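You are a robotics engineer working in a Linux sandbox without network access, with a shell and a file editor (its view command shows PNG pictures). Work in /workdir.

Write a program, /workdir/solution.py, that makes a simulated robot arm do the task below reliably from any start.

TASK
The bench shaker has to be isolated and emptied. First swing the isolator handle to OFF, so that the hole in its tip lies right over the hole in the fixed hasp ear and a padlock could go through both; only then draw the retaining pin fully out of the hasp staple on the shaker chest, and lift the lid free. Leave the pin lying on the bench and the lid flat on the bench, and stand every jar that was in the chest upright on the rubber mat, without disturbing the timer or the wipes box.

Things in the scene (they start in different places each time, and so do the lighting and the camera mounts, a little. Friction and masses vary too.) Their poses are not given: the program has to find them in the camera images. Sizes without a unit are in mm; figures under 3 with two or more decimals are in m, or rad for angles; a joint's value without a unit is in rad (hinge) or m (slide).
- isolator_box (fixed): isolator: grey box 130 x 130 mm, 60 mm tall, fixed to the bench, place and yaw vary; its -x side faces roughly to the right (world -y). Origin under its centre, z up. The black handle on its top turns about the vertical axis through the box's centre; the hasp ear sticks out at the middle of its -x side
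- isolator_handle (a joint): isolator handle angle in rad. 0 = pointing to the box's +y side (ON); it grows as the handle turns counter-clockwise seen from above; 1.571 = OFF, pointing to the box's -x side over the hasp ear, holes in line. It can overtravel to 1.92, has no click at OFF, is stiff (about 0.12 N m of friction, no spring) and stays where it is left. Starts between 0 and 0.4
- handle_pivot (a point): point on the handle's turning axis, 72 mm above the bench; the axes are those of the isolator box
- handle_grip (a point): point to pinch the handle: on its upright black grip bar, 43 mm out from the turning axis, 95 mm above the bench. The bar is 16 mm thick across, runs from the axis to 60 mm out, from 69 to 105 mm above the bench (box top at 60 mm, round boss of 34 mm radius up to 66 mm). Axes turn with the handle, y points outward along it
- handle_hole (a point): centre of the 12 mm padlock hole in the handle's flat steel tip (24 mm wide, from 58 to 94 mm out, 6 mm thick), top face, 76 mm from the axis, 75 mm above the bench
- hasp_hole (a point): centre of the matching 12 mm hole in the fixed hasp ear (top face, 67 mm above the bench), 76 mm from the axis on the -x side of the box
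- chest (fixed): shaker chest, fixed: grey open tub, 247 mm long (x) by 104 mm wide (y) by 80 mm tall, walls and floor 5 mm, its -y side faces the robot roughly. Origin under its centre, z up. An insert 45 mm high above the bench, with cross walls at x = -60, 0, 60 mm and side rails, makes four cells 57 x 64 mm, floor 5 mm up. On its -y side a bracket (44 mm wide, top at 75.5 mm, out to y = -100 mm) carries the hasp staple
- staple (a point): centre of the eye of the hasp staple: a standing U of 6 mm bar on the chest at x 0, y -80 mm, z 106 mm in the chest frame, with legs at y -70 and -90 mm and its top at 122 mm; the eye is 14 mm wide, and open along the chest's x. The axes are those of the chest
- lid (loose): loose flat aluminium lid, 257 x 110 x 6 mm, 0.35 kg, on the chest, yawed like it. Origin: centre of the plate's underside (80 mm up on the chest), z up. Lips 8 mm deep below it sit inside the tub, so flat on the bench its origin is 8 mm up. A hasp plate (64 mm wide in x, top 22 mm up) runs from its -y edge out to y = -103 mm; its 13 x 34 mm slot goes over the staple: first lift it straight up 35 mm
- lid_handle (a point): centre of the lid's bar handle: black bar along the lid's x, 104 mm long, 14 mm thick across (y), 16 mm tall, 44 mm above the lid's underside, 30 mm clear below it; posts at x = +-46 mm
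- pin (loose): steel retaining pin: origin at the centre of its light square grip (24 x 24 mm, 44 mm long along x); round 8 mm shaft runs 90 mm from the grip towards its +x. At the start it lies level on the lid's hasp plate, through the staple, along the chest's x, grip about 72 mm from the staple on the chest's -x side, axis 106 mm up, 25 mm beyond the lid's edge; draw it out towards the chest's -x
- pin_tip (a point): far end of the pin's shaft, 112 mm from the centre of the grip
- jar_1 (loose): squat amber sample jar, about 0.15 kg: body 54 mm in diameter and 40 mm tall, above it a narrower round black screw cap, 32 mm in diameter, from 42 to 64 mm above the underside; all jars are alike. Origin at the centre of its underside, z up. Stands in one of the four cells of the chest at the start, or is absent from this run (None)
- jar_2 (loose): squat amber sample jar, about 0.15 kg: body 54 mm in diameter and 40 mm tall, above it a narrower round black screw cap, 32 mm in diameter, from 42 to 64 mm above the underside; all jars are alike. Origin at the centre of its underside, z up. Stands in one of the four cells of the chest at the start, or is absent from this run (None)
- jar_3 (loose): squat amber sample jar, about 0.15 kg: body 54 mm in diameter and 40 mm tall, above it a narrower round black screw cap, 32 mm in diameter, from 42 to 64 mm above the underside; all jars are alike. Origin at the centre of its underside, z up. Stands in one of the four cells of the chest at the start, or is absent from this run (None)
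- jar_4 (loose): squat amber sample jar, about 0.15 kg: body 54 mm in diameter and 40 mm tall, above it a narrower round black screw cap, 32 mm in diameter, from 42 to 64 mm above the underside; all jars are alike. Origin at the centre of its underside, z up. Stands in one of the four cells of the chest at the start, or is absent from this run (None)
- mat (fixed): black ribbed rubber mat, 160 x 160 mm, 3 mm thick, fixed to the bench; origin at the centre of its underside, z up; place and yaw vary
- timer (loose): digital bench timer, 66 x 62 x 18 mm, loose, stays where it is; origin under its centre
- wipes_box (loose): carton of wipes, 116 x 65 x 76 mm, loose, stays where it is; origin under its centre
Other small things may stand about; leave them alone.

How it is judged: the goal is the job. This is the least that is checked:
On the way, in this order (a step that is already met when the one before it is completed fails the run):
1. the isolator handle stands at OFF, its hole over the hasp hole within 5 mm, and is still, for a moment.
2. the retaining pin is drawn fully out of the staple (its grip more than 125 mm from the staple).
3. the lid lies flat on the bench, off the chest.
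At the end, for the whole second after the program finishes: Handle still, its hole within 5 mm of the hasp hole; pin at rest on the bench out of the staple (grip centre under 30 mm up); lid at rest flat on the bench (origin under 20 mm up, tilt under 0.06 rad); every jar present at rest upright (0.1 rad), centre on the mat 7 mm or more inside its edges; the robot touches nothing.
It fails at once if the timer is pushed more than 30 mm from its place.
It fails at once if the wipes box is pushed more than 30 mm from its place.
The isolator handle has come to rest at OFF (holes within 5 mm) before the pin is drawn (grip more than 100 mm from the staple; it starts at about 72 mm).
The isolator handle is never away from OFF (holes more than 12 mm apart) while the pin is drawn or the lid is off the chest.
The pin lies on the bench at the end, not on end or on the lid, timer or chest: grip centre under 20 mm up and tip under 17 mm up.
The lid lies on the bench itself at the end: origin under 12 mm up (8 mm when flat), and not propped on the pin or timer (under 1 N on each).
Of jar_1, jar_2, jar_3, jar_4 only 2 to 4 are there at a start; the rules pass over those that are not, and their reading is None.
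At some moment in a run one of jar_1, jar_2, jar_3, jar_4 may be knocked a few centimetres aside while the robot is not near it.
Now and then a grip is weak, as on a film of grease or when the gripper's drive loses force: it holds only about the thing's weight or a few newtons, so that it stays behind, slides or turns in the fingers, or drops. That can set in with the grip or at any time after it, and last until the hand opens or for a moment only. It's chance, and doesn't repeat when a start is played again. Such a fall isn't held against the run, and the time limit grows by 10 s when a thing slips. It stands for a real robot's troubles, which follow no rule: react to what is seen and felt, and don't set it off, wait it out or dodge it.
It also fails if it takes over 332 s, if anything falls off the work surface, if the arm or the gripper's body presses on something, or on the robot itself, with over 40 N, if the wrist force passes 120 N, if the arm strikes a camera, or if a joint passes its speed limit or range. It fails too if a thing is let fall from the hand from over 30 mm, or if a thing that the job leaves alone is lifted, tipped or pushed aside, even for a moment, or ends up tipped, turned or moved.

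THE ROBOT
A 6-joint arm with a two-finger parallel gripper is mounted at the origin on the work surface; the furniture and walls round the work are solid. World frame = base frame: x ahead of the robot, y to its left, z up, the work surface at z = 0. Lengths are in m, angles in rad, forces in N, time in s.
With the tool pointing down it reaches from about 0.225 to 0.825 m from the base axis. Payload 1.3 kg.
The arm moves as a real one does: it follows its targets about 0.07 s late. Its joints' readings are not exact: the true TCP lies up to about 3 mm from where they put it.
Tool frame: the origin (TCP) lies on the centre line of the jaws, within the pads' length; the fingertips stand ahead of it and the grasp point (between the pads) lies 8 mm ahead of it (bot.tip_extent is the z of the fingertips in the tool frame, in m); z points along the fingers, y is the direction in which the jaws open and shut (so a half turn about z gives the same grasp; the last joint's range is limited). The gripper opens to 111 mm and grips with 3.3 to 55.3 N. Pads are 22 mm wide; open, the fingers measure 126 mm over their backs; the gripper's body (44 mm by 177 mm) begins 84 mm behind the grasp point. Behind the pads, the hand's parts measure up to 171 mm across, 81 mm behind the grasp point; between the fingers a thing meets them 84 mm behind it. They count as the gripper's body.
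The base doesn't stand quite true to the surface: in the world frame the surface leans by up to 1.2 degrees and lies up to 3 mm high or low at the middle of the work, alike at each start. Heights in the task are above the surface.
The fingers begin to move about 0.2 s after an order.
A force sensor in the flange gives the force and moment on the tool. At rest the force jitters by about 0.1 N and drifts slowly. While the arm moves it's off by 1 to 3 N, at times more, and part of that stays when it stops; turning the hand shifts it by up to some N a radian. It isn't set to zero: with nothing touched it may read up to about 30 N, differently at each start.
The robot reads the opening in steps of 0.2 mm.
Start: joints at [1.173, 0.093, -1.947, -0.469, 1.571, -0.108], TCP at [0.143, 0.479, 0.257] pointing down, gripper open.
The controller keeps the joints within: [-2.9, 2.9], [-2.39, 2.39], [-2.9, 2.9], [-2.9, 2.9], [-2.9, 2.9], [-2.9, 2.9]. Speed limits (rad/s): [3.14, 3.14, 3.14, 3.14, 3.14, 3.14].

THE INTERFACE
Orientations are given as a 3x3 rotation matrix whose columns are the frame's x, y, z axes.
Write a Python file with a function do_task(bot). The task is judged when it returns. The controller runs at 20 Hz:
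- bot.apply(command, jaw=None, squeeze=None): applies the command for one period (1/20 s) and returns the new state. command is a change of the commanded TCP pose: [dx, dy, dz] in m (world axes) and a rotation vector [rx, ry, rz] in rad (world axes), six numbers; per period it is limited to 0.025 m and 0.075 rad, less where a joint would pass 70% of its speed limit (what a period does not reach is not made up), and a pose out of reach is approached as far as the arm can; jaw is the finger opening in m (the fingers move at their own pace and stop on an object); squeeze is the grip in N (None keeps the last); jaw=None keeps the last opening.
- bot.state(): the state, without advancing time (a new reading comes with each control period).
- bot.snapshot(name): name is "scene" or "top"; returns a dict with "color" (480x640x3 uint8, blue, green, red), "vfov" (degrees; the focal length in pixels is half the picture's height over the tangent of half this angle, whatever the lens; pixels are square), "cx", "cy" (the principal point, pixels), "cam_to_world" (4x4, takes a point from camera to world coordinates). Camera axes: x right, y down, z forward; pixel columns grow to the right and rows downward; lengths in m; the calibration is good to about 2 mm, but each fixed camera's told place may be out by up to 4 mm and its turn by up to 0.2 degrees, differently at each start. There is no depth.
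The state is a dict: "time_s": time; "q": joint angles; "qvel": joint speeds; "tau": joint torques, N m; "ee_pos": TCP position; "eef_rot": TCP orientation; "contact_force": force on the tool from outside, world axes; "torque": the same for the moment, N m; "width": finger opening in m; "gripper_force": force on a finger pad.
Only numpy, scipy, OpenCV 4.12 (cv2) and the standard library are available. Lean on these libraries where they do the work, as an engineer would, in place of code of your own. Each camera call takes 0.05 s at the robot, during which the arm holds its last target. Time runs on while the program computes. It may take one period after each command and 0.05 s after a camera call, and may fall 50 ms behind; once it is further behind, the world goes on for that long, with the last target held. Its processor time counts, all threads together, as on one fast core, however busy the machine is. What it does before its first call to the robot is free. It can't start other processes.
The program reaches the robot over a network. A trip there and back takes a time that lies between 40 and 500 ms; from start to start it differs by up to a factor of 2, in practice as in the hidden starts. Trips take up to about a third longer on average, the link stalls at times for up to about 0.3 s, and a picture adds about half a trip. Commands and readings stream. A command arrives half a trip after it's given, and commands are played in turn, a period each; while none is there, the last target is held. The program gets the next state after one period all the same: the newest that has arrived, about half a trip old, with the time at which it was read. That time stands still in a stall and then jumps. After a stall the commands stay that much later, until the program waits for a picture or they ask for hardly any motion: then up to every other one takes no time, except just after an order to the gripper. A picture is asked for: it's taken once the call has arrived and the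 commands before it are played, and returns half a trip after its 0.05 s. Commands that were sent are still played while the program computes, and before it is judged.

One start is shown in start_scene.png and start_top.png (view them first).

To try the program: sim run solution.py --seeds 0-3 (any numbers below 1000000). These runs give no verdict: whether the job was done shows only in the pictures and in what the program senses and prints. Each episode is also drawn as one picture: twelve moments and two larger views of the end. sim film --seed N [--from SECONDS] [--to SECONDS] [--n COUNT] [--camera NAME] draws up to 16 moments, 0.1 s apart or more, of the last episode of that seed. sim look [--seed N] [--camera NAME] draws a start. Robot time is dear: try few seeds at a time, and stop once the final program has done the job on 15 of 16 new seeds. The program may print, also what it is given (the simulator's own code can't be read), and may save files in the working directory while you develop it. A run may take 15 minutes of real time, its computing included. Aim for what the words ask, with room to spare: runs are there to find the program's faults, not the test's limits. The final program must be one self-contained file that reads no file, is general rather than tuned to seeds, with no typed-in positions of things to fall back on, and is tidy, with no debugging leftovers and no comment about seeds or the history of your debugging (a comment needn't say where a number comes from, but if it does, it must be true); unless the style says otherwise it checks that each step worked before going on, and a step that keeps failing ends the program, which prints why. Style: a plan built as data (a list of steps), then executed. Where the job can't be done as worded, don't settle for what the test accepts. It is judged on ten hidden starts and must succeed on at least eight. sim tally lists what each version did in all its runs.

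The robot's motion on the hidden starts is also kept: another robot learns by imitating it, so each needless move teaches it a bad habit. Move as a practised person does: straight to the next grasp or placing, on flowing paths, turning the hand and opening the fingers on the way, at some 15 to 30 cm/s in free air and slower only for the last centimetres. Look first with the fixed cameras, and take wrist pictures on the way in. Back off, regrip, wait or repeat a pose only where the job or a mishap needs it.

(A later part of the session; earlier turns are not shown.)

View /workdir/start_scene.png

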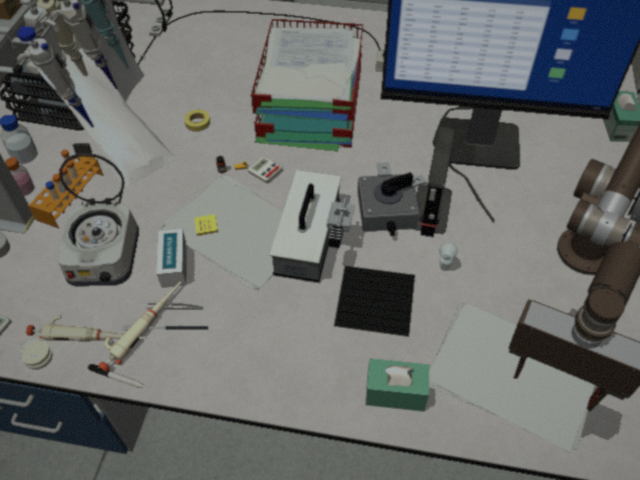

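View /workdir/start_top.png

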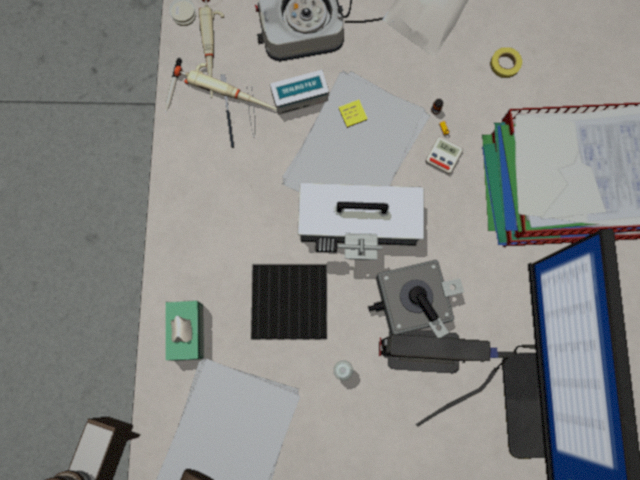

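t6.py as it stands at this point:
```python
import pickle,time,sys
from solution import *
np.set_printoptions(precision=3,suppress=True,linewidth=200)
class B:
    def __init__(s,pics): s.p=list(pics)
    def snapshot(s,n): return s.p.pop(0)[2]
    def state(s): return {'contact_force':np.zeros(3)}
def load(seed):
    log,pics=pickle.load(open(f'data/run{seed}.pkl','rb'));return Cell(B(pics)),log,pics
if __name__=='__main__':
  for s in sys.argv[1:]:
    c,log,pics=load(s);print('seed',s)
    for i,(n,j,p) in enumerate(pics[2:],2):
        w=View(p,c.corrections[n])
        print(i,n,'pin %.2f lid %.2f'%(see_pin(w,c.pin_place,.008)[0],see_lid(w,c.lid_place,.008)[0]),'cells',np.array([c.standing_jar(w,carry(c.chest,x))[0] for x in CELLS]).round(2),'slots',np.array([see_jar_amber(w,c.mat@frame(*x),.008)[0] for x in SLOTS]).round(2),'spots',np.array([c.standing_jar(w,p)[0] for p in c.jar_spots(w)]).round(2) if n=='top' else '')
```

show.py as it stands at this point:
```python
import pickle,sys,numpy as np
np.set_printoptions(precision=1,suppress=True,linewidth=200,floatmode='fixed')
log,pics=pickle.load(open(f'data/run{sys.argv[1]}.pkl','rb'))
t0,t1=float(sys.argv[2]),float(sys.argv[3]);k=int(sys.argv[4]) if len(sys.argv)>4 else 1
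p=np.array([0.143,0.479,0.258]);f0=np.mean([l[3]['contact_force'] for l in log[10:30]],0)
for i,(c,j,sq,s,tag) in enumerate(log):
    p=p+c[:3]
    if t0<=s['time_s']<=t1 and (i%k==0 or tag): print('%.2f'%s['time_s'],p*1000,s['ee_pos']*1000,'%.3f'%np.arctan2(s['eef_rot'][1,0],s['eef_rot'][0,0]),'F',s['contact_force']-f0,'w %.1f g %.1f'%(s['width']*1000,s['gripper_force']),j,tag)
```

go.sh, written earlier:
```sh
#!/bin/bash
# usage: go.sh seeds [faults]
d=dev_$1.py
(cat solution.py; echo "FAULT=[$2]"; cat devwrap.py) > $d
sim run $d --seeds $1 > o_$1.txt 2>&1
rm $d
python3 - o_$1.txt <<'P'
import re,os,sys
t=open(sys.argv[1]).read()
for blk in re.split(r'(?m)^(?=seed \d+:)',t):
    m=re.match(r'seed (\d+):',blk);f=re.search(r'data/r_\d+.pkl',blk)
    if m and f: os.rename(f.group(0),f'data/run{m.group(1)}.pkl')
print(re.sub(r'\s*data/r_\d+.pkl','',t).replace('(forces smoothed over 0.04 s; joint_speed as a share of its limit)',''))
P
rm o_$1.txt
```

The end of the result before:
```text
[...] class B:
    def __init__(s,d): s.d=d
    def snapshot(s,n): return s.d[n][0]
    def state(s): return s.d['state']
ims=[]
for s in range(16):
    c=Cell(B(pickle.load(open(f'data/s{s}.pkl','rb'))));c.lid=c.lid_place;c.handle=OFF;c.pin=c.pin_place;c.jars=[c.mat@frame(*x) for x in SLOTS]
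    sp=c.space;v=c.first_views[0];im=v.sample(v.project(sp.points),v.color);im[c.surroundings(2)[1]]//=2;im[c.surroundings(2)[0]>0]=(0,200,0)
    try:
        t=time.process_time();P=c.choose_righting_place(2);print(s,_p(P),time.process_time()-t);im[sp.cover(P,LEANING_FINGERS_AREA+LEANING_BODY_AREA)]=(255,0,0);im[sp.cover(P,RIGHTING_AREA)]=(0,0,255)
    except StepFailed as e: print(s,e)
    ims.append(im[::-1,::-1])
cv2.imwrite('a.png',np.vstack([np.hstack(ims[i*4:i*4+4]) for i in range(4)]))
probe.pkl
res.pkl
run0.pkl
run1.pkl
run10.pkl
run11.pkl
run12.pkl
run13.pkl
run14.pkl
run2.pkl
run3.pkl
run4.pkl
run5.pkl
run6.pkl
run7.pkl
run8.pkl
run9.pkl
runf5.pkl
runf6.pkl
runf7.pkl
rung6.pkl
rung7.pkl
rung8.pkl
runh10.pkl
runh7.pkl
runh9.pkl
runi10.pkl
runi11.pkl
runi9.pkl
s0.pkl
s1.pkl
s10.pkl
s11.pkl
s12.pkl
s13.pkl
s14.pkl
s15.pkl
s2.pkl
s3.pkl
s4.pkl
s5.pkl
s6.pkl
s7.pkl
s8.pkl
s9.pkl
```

```bash
cd /workdir && cat > t12.py <<'E'
from t6 import *
def _p(T): return '(%.3f %.3f %.3f y%.2f t%.2f)'%(*T[:3,3],heading(T),tilt(T))
for s,i in (('13',17),('g7',9),('h9',8),('h10',6),('h10',8),('h7',6),('h7',8),('3',7),('4',9)):
    c,log,pics=load(s);vs=[View(pics[i+k][2],c.corrections[n]) for k,n in enumerate(('top','scene'))]
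    t=time.process_time()
    try: c.find_jars(vs)
    except StepFailed as e: print(e)
    print(s,i,round(time.process_time()-t,2),[_p(j) for j in c.jars])
c,log,pics=load('13')
for i in (8,10,12,14,15,17):
    v=View(pics[i][2],c.corrections['top']);t=time.process_time();r=c.jars_outside(v,0.8);print(i,round(time.process_time()-t,3),[(within(c.mat,j[:3,3])*1000).round() for j in r])
E
OMP_NUM_THREADS=1 python3 t12.py
```

```text
13 17 0.06 ['(0.492 0.163 0.003 y0.00 t0.00)', '(0.489 0.237 0.003 y0.00 t0.00)', '(0.430 0.193 0.003 y0.00 t0.00)', '(0.417 0.250 0.003 y0.00 t0.00)']
g7 9 1.9 ['(0.632 0.031 0.005 y0.00 t0.00)', '(0.633 -0.027 0.005 y0.00 t0.00)', '(0.640 0.093 0.069 y3.14 t3.14)']
h9 8 1.89 ['(0.648 0.004 0.005 y0.00 t0.00)', '(0.654 -0.058 0.005 y0.00 t0.00)', '(0.422 0.284 0.003 y0.00 t0.00)', '(0.520 0.047 0.027 y2.62 t1.57)']
h10 6 1.86 ['(0.636 -0.059 0.005 y0.00 t0.00)', '(0.597 0.105 0.033 y-0.00 t1.73)']
h10 8 1.88 ['(0.636 -0.059 0.005 y0.00 t0.00)', '(0.585 0.181 0.025 y0.14 t1.72)']
h7 6 1.84 ['(0.635 0.033 0.005 y0.00 t0.00)', '(0.633 -0.027 0.005 y0.00 t0.00)', '(0.636 0.110 0.029 y-1.57 t0.93)']
h7 8 0.05 ['(0.630 0.033 0.005 y0.00 t0.00)', '(0.633 -0.027 0.005 y0.00 t0.00)', '(0.499 0.328 0.000 y0.00 t0.00)']
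3 7 0.04 ['(0.628 -0.065 0.005 y0.00 t0.00)', '(0.389 0.363 0.000 y0.00 t0.00)']
4 9 0.05 ['(0.495 0.187 0.003 y0.00 t0.00)', '(0.492 0.253 0.003 y0.00 t0.00)', '(0.425 0.183 0.003 y0.00 t0.00)', '(0.422 0.253 0.003 y0.00 t0.00)']
8 0.039 []
10 0.023 [array([-34.,  35.,   3.])]
12 0.033 [array([-34.,  35.,   3.]), array([-34., -35.,   3.])]
14 0.031 [array([37., 38.,  3.]), array([-34.,  35.,   3.]), array([-34., -35.,   3.])]
15 0.023 [array([37., 38.,  3.]), array([-35.,  54.,   3.])]
17 0.027 [array([ 37., -35.,   3.]), array([37., 38.,  3.]), array([-24.,  -3.,   3.]), array([-35.,  54.,   3.])]
```

```bash
cd /workdir && python3 -m pyflakes solution.py 2>&1 | head; awk 'length>120{print FILENAME": "FNR": "length}' solution.py; python3 - <<'E'
import ast,re
src=open('solution.py').read();t=ast.parse(src)
names=set()
for n in ast.walk(t):
    if isinstance(n,(ast.FunctionDef,ast.ClassDef)): names.add(n.name)
    if isinstance(n,ast.Name) and isinstance(n.ctx,ast.Store): names.add(n.id)
    if isinstance(n,ast.Attribute) and isinstance(n.ctx,ast.Store): names.add(n.attr)
    if isinstance(n,ast.arg): names.add(n.arg)
    if isinstance(n,ast.alias): names.add(n.asname or n.name)
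print([n for n in names if len(re.findall(r'\b'+n+r'\b',src))<2])
E
grep -n -i "seed\|debug\|open(" solution.py; sim run solution.py --seeds 100-103
```

```text
['do_task']
737:    def open(self, opening):
746:        self.open(opening)
1128:    arm.open(opening)
1313:        arm.open(min(max(width + 0.02, 0.048), 0.11))
seed 100: ran (30.82 s, 0.52 s of it while the program computed)
  peaks (forces smoothed over 0.04 s; joint_speed as a share of its limit): {'wrist_N': 11.01, 'joint_speed': 0.4}
  printed:
    done
seed 101: ran (54.83 s, 0.59 s of it while the program computed)
  peaks (forces smoothed over 0.04 s; joint_speed as a share of its limit): {'wrist_N': 46.92, 'joint_speed': 0.36}
  printed:
    the grip did not hold; gripping again
    the grip did not hold; gripping again
    stand a jar on the mat: the hand ran into something
    done
seed 102: ran (42.01 s, 0.53 s of it while the program computed)
  peaks (forces smoothed over 0.04 s; joint_speed as a share of its limit): {'wrist_N': 14.09, 'joint_speed': 0.36}
  printed:
    done
seed 103: ran (46.28 s, 0.53 s of it while the program computed)
  peaks (forces smoothed over 0.04 s; joint_speed as a share of its limit): {'wrist_N': 12.65, 'joint_speed': 0.36}
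  printed:
    the grip did not hold; gripping again
    done
seed 100 drawn, picture: /workdir/pics/film_46_100.png
seed 101 drawn, picture: /workdir/pics/film_46_101.png
seed 102 drawn, picture: /workdir/pics/film_46_102.png
seed 103 drawn, picture: /workdir/pics/film_46_103.png
4 run
```

```bash
cd /workdir && OMP_NUM_THREADS=1 ./go.sh 101
```

View /workdir/pics/film_46_101.png

```text
seed 101: ran (45.38 s, 0.47 s of it while the program computed)
  peaks : {'wrist_N': 10.97, 'joint_speed': 0.36}
  printed:
      0.8-7.1 swing_handle off [-3.7  1.8]
      handle +0.010 1
      7.1-11.4 remove_pin off [-3.7  1.8]
      11.4-17.1 remove_lid off [-3.7  1.8]
      17.1-22.4 move_jar off [-3.7  1.8]
      22.4-27.8 move_jar off [-3.7  1.8]
    the grip did not hold; gripping again
      27.8-32.5 move_jar off [-3.7  1.8]
      32.5-36.5 move_jar off [-3.7  1.8]
      36.5-42.7 move_jar off [-3.7  1.8]
      42.7-43.8 lift_clear off [-3.7  1.8]
    done
seed 101 drawn, picture: /workdir/pics/film_47_101.png
1 run
```

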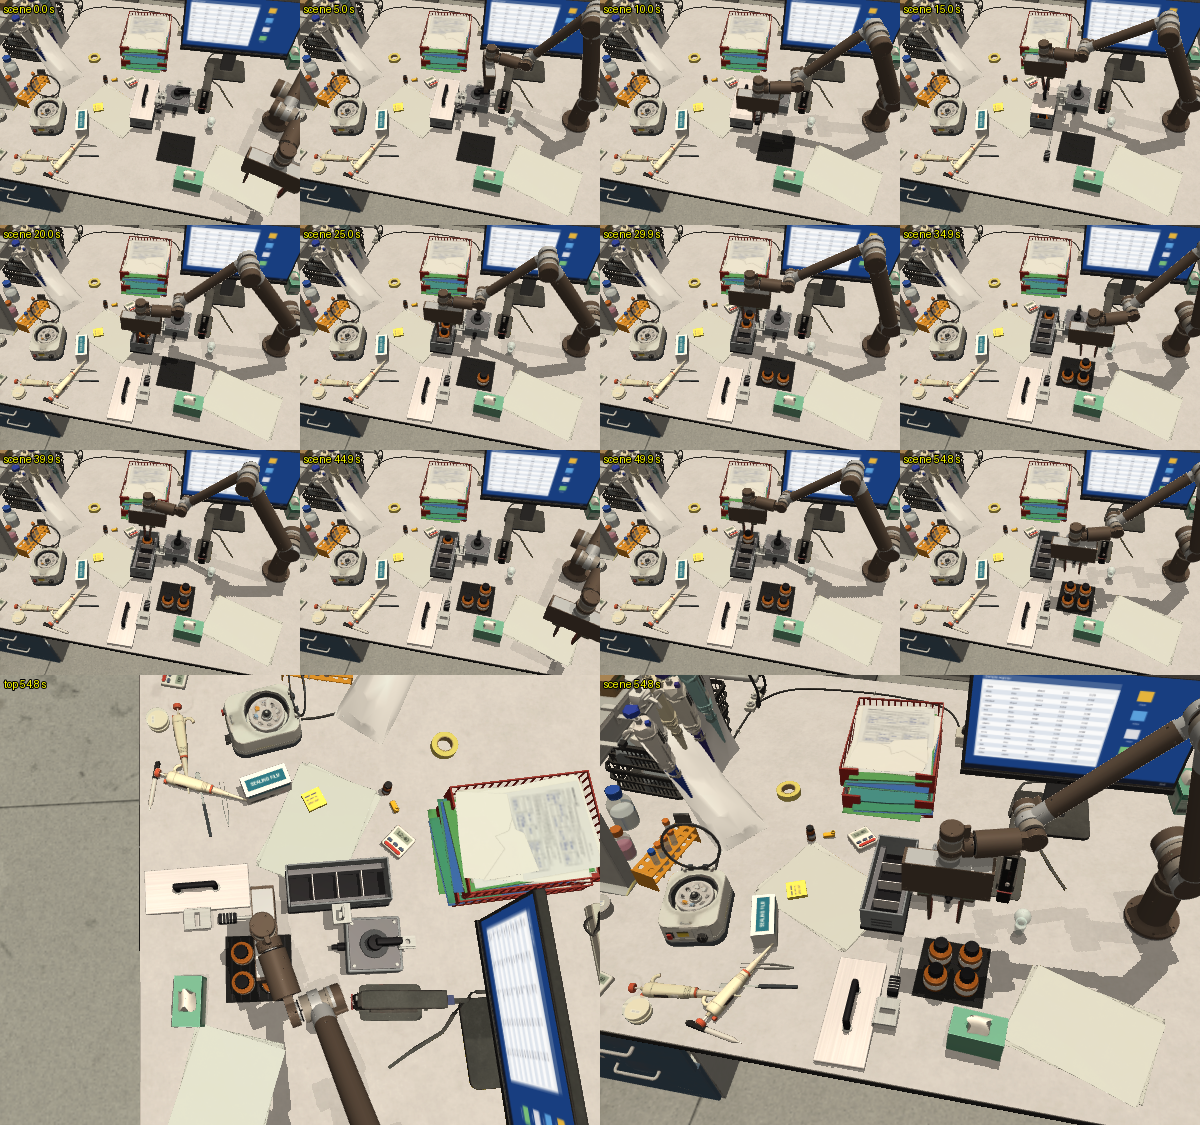

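```bash
cd /workdir && python3 show.py 101 30.0 34 1
```

```text
30.03 [643.8   6.6 107.1] [629.4  30.4 163.2] 1.592 F [-0.5  1.3  0.9] w 54.0 g 0.0 0.054 
30.06 [643.9   6.8  96.7] [632.0  25.0 161.8] 1.591 F [-0.4 -1.3  0.8] w 54.0 g 0.0 0.054 
30.12 [644.0   6.9  88.2] [636.9  12.2 154.6] 1.586 F [-0.4 -1.0  0.3] w 54.0 g 0.0 0.054 
30.18 [644.0   7.1  81.3] [639.5   6.0 146.7] 1.584 F [-0.5 -0.9  1.1] w 54.0 g 0.0 0.054 
30.23 [644.1   7.2  75.4] [642.8   4.9 136.5] 1.586 F [-1.3 -0.7  0.9] w 54.0 g 0.0 0.054 
30.27 [644.1   7.2  70.6] [645.1   4.6 130.7] 1.587 F [ 0.2 -2.2  1.0] w 54.0 g 0.0 0.054 
30.32 [644.1   7.3  67.8] [646.5   4.3 117.8] 1.588 F [-0.9 -0.6 -0.4] w 54.0 g 0.0 0.054 
30.38 [644.1   7.3  66.5] [645.5   4.7 103.2] 1.589 F [-2.1 -1.0 -1.1] w 54.0 g 0.0 0.054 
30.43 [644.1   7.3  66.1] [645.1   5.2  94.6] 1.589 F [-1.3 -0.4 -2.0] w 54.0 g 0.0 0.054 
30.48 [644.1   7.3  66.1] [645.4   5.9  87.0] 1.590 F [-1.9 -0.9 -0.4] w 54.0 g 0.0 0.0 
30.90 [644.1   7.3  66.1] [644.8  10.1  66.9] 1.596 F [-0.9 -1.0  0.0] w 53.9 g 0.0 0.0 [top]
30.95 [644.1   7.3  66.1] [644.7  10.2  66.7] 1.595 F [-1.2 -1.0 -0.7] w 49.6 g 0.0 0.0 
30.99 [644.1   7.3  66.1] [644.6   9.7  66.7] 1.595 F [-1.1 -0.8 -0.8] w 44.1 g 0.0 0.0 
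31.04 [644.1   7.3  66.1] [644.4   9.2  66.6] 1.595 F [-3.9 -0.7  3.0] w 36.8 g 1.8 0.0 
31.10 [644.1   7.3  66.1] [644.5   8.7  66.5] 1.594 F [-0.7 -0.5 -0.1] w 31.6 g 15.0 0.0 
31.14 [644.1   7.3  66.7] [644.5   8.7  66.5] 1.594 F [-1.4 -0.5  0.8] w 31.6 g 15.0 0.0 
31.20 [644.1   7.3  68.3] [644.5   8.6  66.5] 1.594 F [-1.8 -0.2  1.5] w 31.6 g 15.0 0.0 
31.24 [644.1   7.2  71.7] [644.5   8.6  66.5] 1.594 F [-2.2  0.0  1.7] w 31.6 g 15.0 0.0 
31.30 [644.0   7.1  76.9] [644.5   8.4  66.2] 1.594 F [-0.2 -0.1 -0.3] w 31.8 g 7.4 0.0 
31.35 [644.0   7.1  80.7] [644.4   8.2  66.2] 1.594 F [-0.9  0.0 -0.4] w 31.8 g 6.5 0.0 
31.40 [644.0   7.0  83.3] [644.0   8.0  66.0] 1.594 F [ 0.6 -0.1 -0.2] w 31.8 g 6.4 0.0 
31.45 [644.0   7.0  84.6] [641.4   7.6  65.9] 1.593 F [-1.8 -0.5 -2.4] w 31.8 g 6.4 0.0 
31.50 [644.0   7.0  84.6] [639.9   7.1  68.2] 1.593 F [-1.6 -1.4 -1.2] w 31.8 g 6.4 0.0 
31.52 [644.0   7.0  84.6] [639.9   6.9  70.4] 1.593 F [-1.3 -1.9 -0.2] w 31.8 g 6.4 0.0 
31.59 [644.0   7.0  84.6] [640.2   6.7  75.7] 1.593 F [-1.2 -1.7 -1.1] w 31.6 g 6.4 0.0 
31.63 [644.0   7.0  84.6] [640.7   6.6  77.8] 1.593 F [-2.1 -0.9 -1.4] w 31.6 g 6.4 0.0 
31.69 [644.0   7.0  84.6] [641.2   6.6  79.4] 1.593 F [-1.4 -1.0 -1.2] w 31.4 g 6.4 0.0 
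31.75 [644.0   7.0  84.6] [641.5   6.5  80.1] 1.593 F [-1.8 -1.3 -1.4] w 31.4 g 6.4 0.0 
31.80 [644.0   7.0  84.8] [641.8   6.5  80.8] 1.593 F [-1.5 -1.1 -1.0] w 31.4 g 6.4 0.0 
31.84 [644.0   7.0  84.9] [642.2   6.5  81.4] 1.593 F [-1.7 -0.8 -1.2] w 31.2 g 6.4 0.0 
31.90 [644.0   7.0  83.3] [642.7   6.5  82.2] 1.593 F [-1.8 -0.7 -1.8] w 31.0 g 6.4 0.0 
31.94 [644.0   7.1  80.9] [642.9   6.5  82.7] 1.593 F [-1.5 -0.7 -1.3] w 30.9 g 6.4 0.0 
32.00 [644.0   7.1  78.4] [643.3   6.4  83.5] 1.593 F [-3.8  0.3  3.8] w 28.6 g 7.5 0.0 
32.03 [644.1   7.2  75.9] [644.7   5.1  85.9] 1.593 F [-2.1 -0.9  1.4] w 19.4 g 0.0 0.0 
32.10 [644.1   7.2  75.9] [644.8   5.7  85.4] 1.593 F [-2.3 -0.8 -0.3] w 5.0 g 0.3 0.0 
32.15 [644.1   7.2  75.9] [646.7   5.6  86.3] 1.593 F [ 0.4 -1.2  0.2] w 1.7 g 0.0 0.0 
32.20 [644.1   7.2  75.9] [647.2   6.9  85.4] 1.594 F [-4.9 -0.8  4.1] w 0.6 g 3.1 0.0 
32.25 [644.1   7.2  75.9] [648.4   7.0  85.5] 1.594 F [-1.6 -0.6  2.8] w 0.6 g 0.9 0.054 
32.30 [644.1   7.2  75.9] [648.8   6.9  85.4] 1.593 F [-4.6 -0.3  9.5] w 0.6 g 5.2 0.054 
32.35 [644.1   7.2  75.9] [648.8   6.9  85.4] 1.594 F [-4.2 -0.5  7.5] w 0.6 g 3.9 0.054 
32.39 [644.1   7.2  75.9] [648.8   6.9  85.4] 1.593 F [-4.1 -0.5  8.0] w 0.6 g 4.0 0.054 
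32.45 [644.1   7.2  75.9] [648.8   6.9  85.4] 1.594 F [-4.1 -0.3  7.9] w 0.6 g 4.1 0.054 
32.49 [644.1   7.2  75.9] [648.8   6.9  85.4] 1.594 F [-4.0 -0.6  7.7] w 0.6 g 4.1 0.054 
32.55 [644.0   7.1  76.5] [649.3   7.0  85.5] 1.594 F [ 0.2 -0.3  4.9] w 1.7 g 2.6 0.054 move_jar 
32.60 [644.0   7.1  78.1] [649.6   7.1  85.5] 1.593 F [ 0.4 -1.5  4.5] w 6.9 g 2.4 0.054 
32.65 [644.0   7.1  81.1] [650.1   7.3  85.6] 1.594 F [ 1.8 -1.0  5.6] w 13.8 g 3.1 0.054 
32.69 [644.0   7.0  83.7] [650.0   7.5  85.7] 1.594 F [ 0.6 -1.1  5.9] w 20.2 g 3.2 0.054 
32.75 [644.0   7.0  83.9] [650.6   7.8  85.9] 1.600 F [ 3.9 -0.0  4.7] w 29.4 g 2.3 0.054 
32.79 [644.0   7.1  81.4] [650.2   7.8  85.9] 1.602 F [ 3.6 -1.0  5.2] w 35.9 g 3.2 0.054 
32.84 [644.0   7.1  77.2] [649.4   7.9  85.9] 1.602 F [4.1 0.3 5.0] w 43.9 g 2.7 0.054 
32.90 [644.1   7.2  72.3] [646.2   7.8  83.8] 1.602 F [-1.5 -1.3  0.4] w 50.9 g 0.0 0.054 
32.93 [644.1   7.3  68.6] [644.2   7.8  80.8] 1.601 F [-1.1 -1.0 -2.4] w 52.4 g 0.0 0.054 
33.00 [644.1   7.3  66.9] [644.5   7.2  80.9] 1.599 F [-1.2 -1.7 -0.5] w 53.7 g 0.0 0.054 
33.05 [644.1   7.3  66.1] [646.4   6.6  79.7] 1.598 F [-0.0 -0.2  1.2] w 53.9 g 0.0 0.054 
33.10 [644.1   7.3  66.1] [645.2   6.6  73.9] 1.597 F [-1.3 -0.8 -0.1] w 54.0 g 0.0 0.054 
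33.14 [644.1   7.3  66.1] [643.5   6.7  69.1] 1.596 F [-1.1 -1.3 -1.6] w 54.0 g 0.0 0.0 
33.43 [644.1   7.3  66.1] [644.1   6.6  66.2] 1.594 F [-1.1 -0.2 -0.3] w 53.9 g 0.0 0.0 [top]
33.48 [644.1   7.3  66.1] [644.1   6.7  66.1] 1.594 F [-1.0 -0.4 -0.8] w 49.6 g 0.0 0.0 
33.52 [644.1   7.3  66.1] [644.1   6.8  66.1] 1.594 F [-1.0 -0.3 -0.5] w 45.3 g 0.0 0.0 
33.58 [644.1   7.3  66.1] [644.1   6.3  66.0] 1.593 F [-0.7 -0.5 -0.1] w 35.5 g 0.1 0.0 
33.62 [644.1   7.3  66.1] [644.0   6.2  66.0] 1.593 F [ 0.2  0.0 -1.9] w 31.6 g 15.0 0.0 
33.68 [644.1   7.3  66.7] [644.0   6.2  65.9] 1.593 F [-1.5 -0.0 -0.8] w 31.6 g 15.0 0.0 
33.73 [644.1   7.3  68.3] [644.0   6.2  65.9] 1.593 F [-1.2 -0.2 -1.0] w 31.6 g 15.0 0.0 
33.77 [644.1   7.2  71.7] [644.0   6.2  65.9] 1.593 F [-1.4 -0.1 -1.0] w 31.6 g 15.0 0.0 
33.83 [644.0   7.1  76.9] [644.0   6.2  65.9] 1.593 F [-1.5 -0.4 -1.0] w 31.6 g 15.0 0.0 
33.87 [644.0   7.0  82.8] [644.0   6.2  65.9] 1.593 F [-1.2 -0.1 -0.8] w 31.6 g 15.0 0.0 
33.93 [644.0   6.9  88.8] [643.3   6.3  66.0] 1.593 F [ 0.9 -0.4  0.2] w 31.6 g 15.0 0.0 
33.98 [643.9   6.8  94.8] [640.8   6.5  66.3] 1.593 F [-0.6 -0.6 -2.4] w 31.6 g 15.0 0.0
```

```bash
cd /workdir && cat > ends.py <<'E'
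import sys,cv2,numpy as np
ims=[]
for f in sys.argv[1:]:
    im=cv2.imread(f)[675:];a=im[100:400,110:470].copy();b=im[100:400,750:1110]
    cv2.putText(a,f.split('_')[-1][:-4],(3,290),0,0.8,(0,0,255),2)
    ims.append(np.hstack([a,b]))
while len(ims)%2: ims.append(ims[0]*0)
cv2.imwrite('a.png',np.vstack([np.hstack(ims[i:i+2]) for i in range(0,len(ims),2)]))
E
python3 ends.py pics/film_46_10{0,1,2,3}.png
```

View /workdir/a.png

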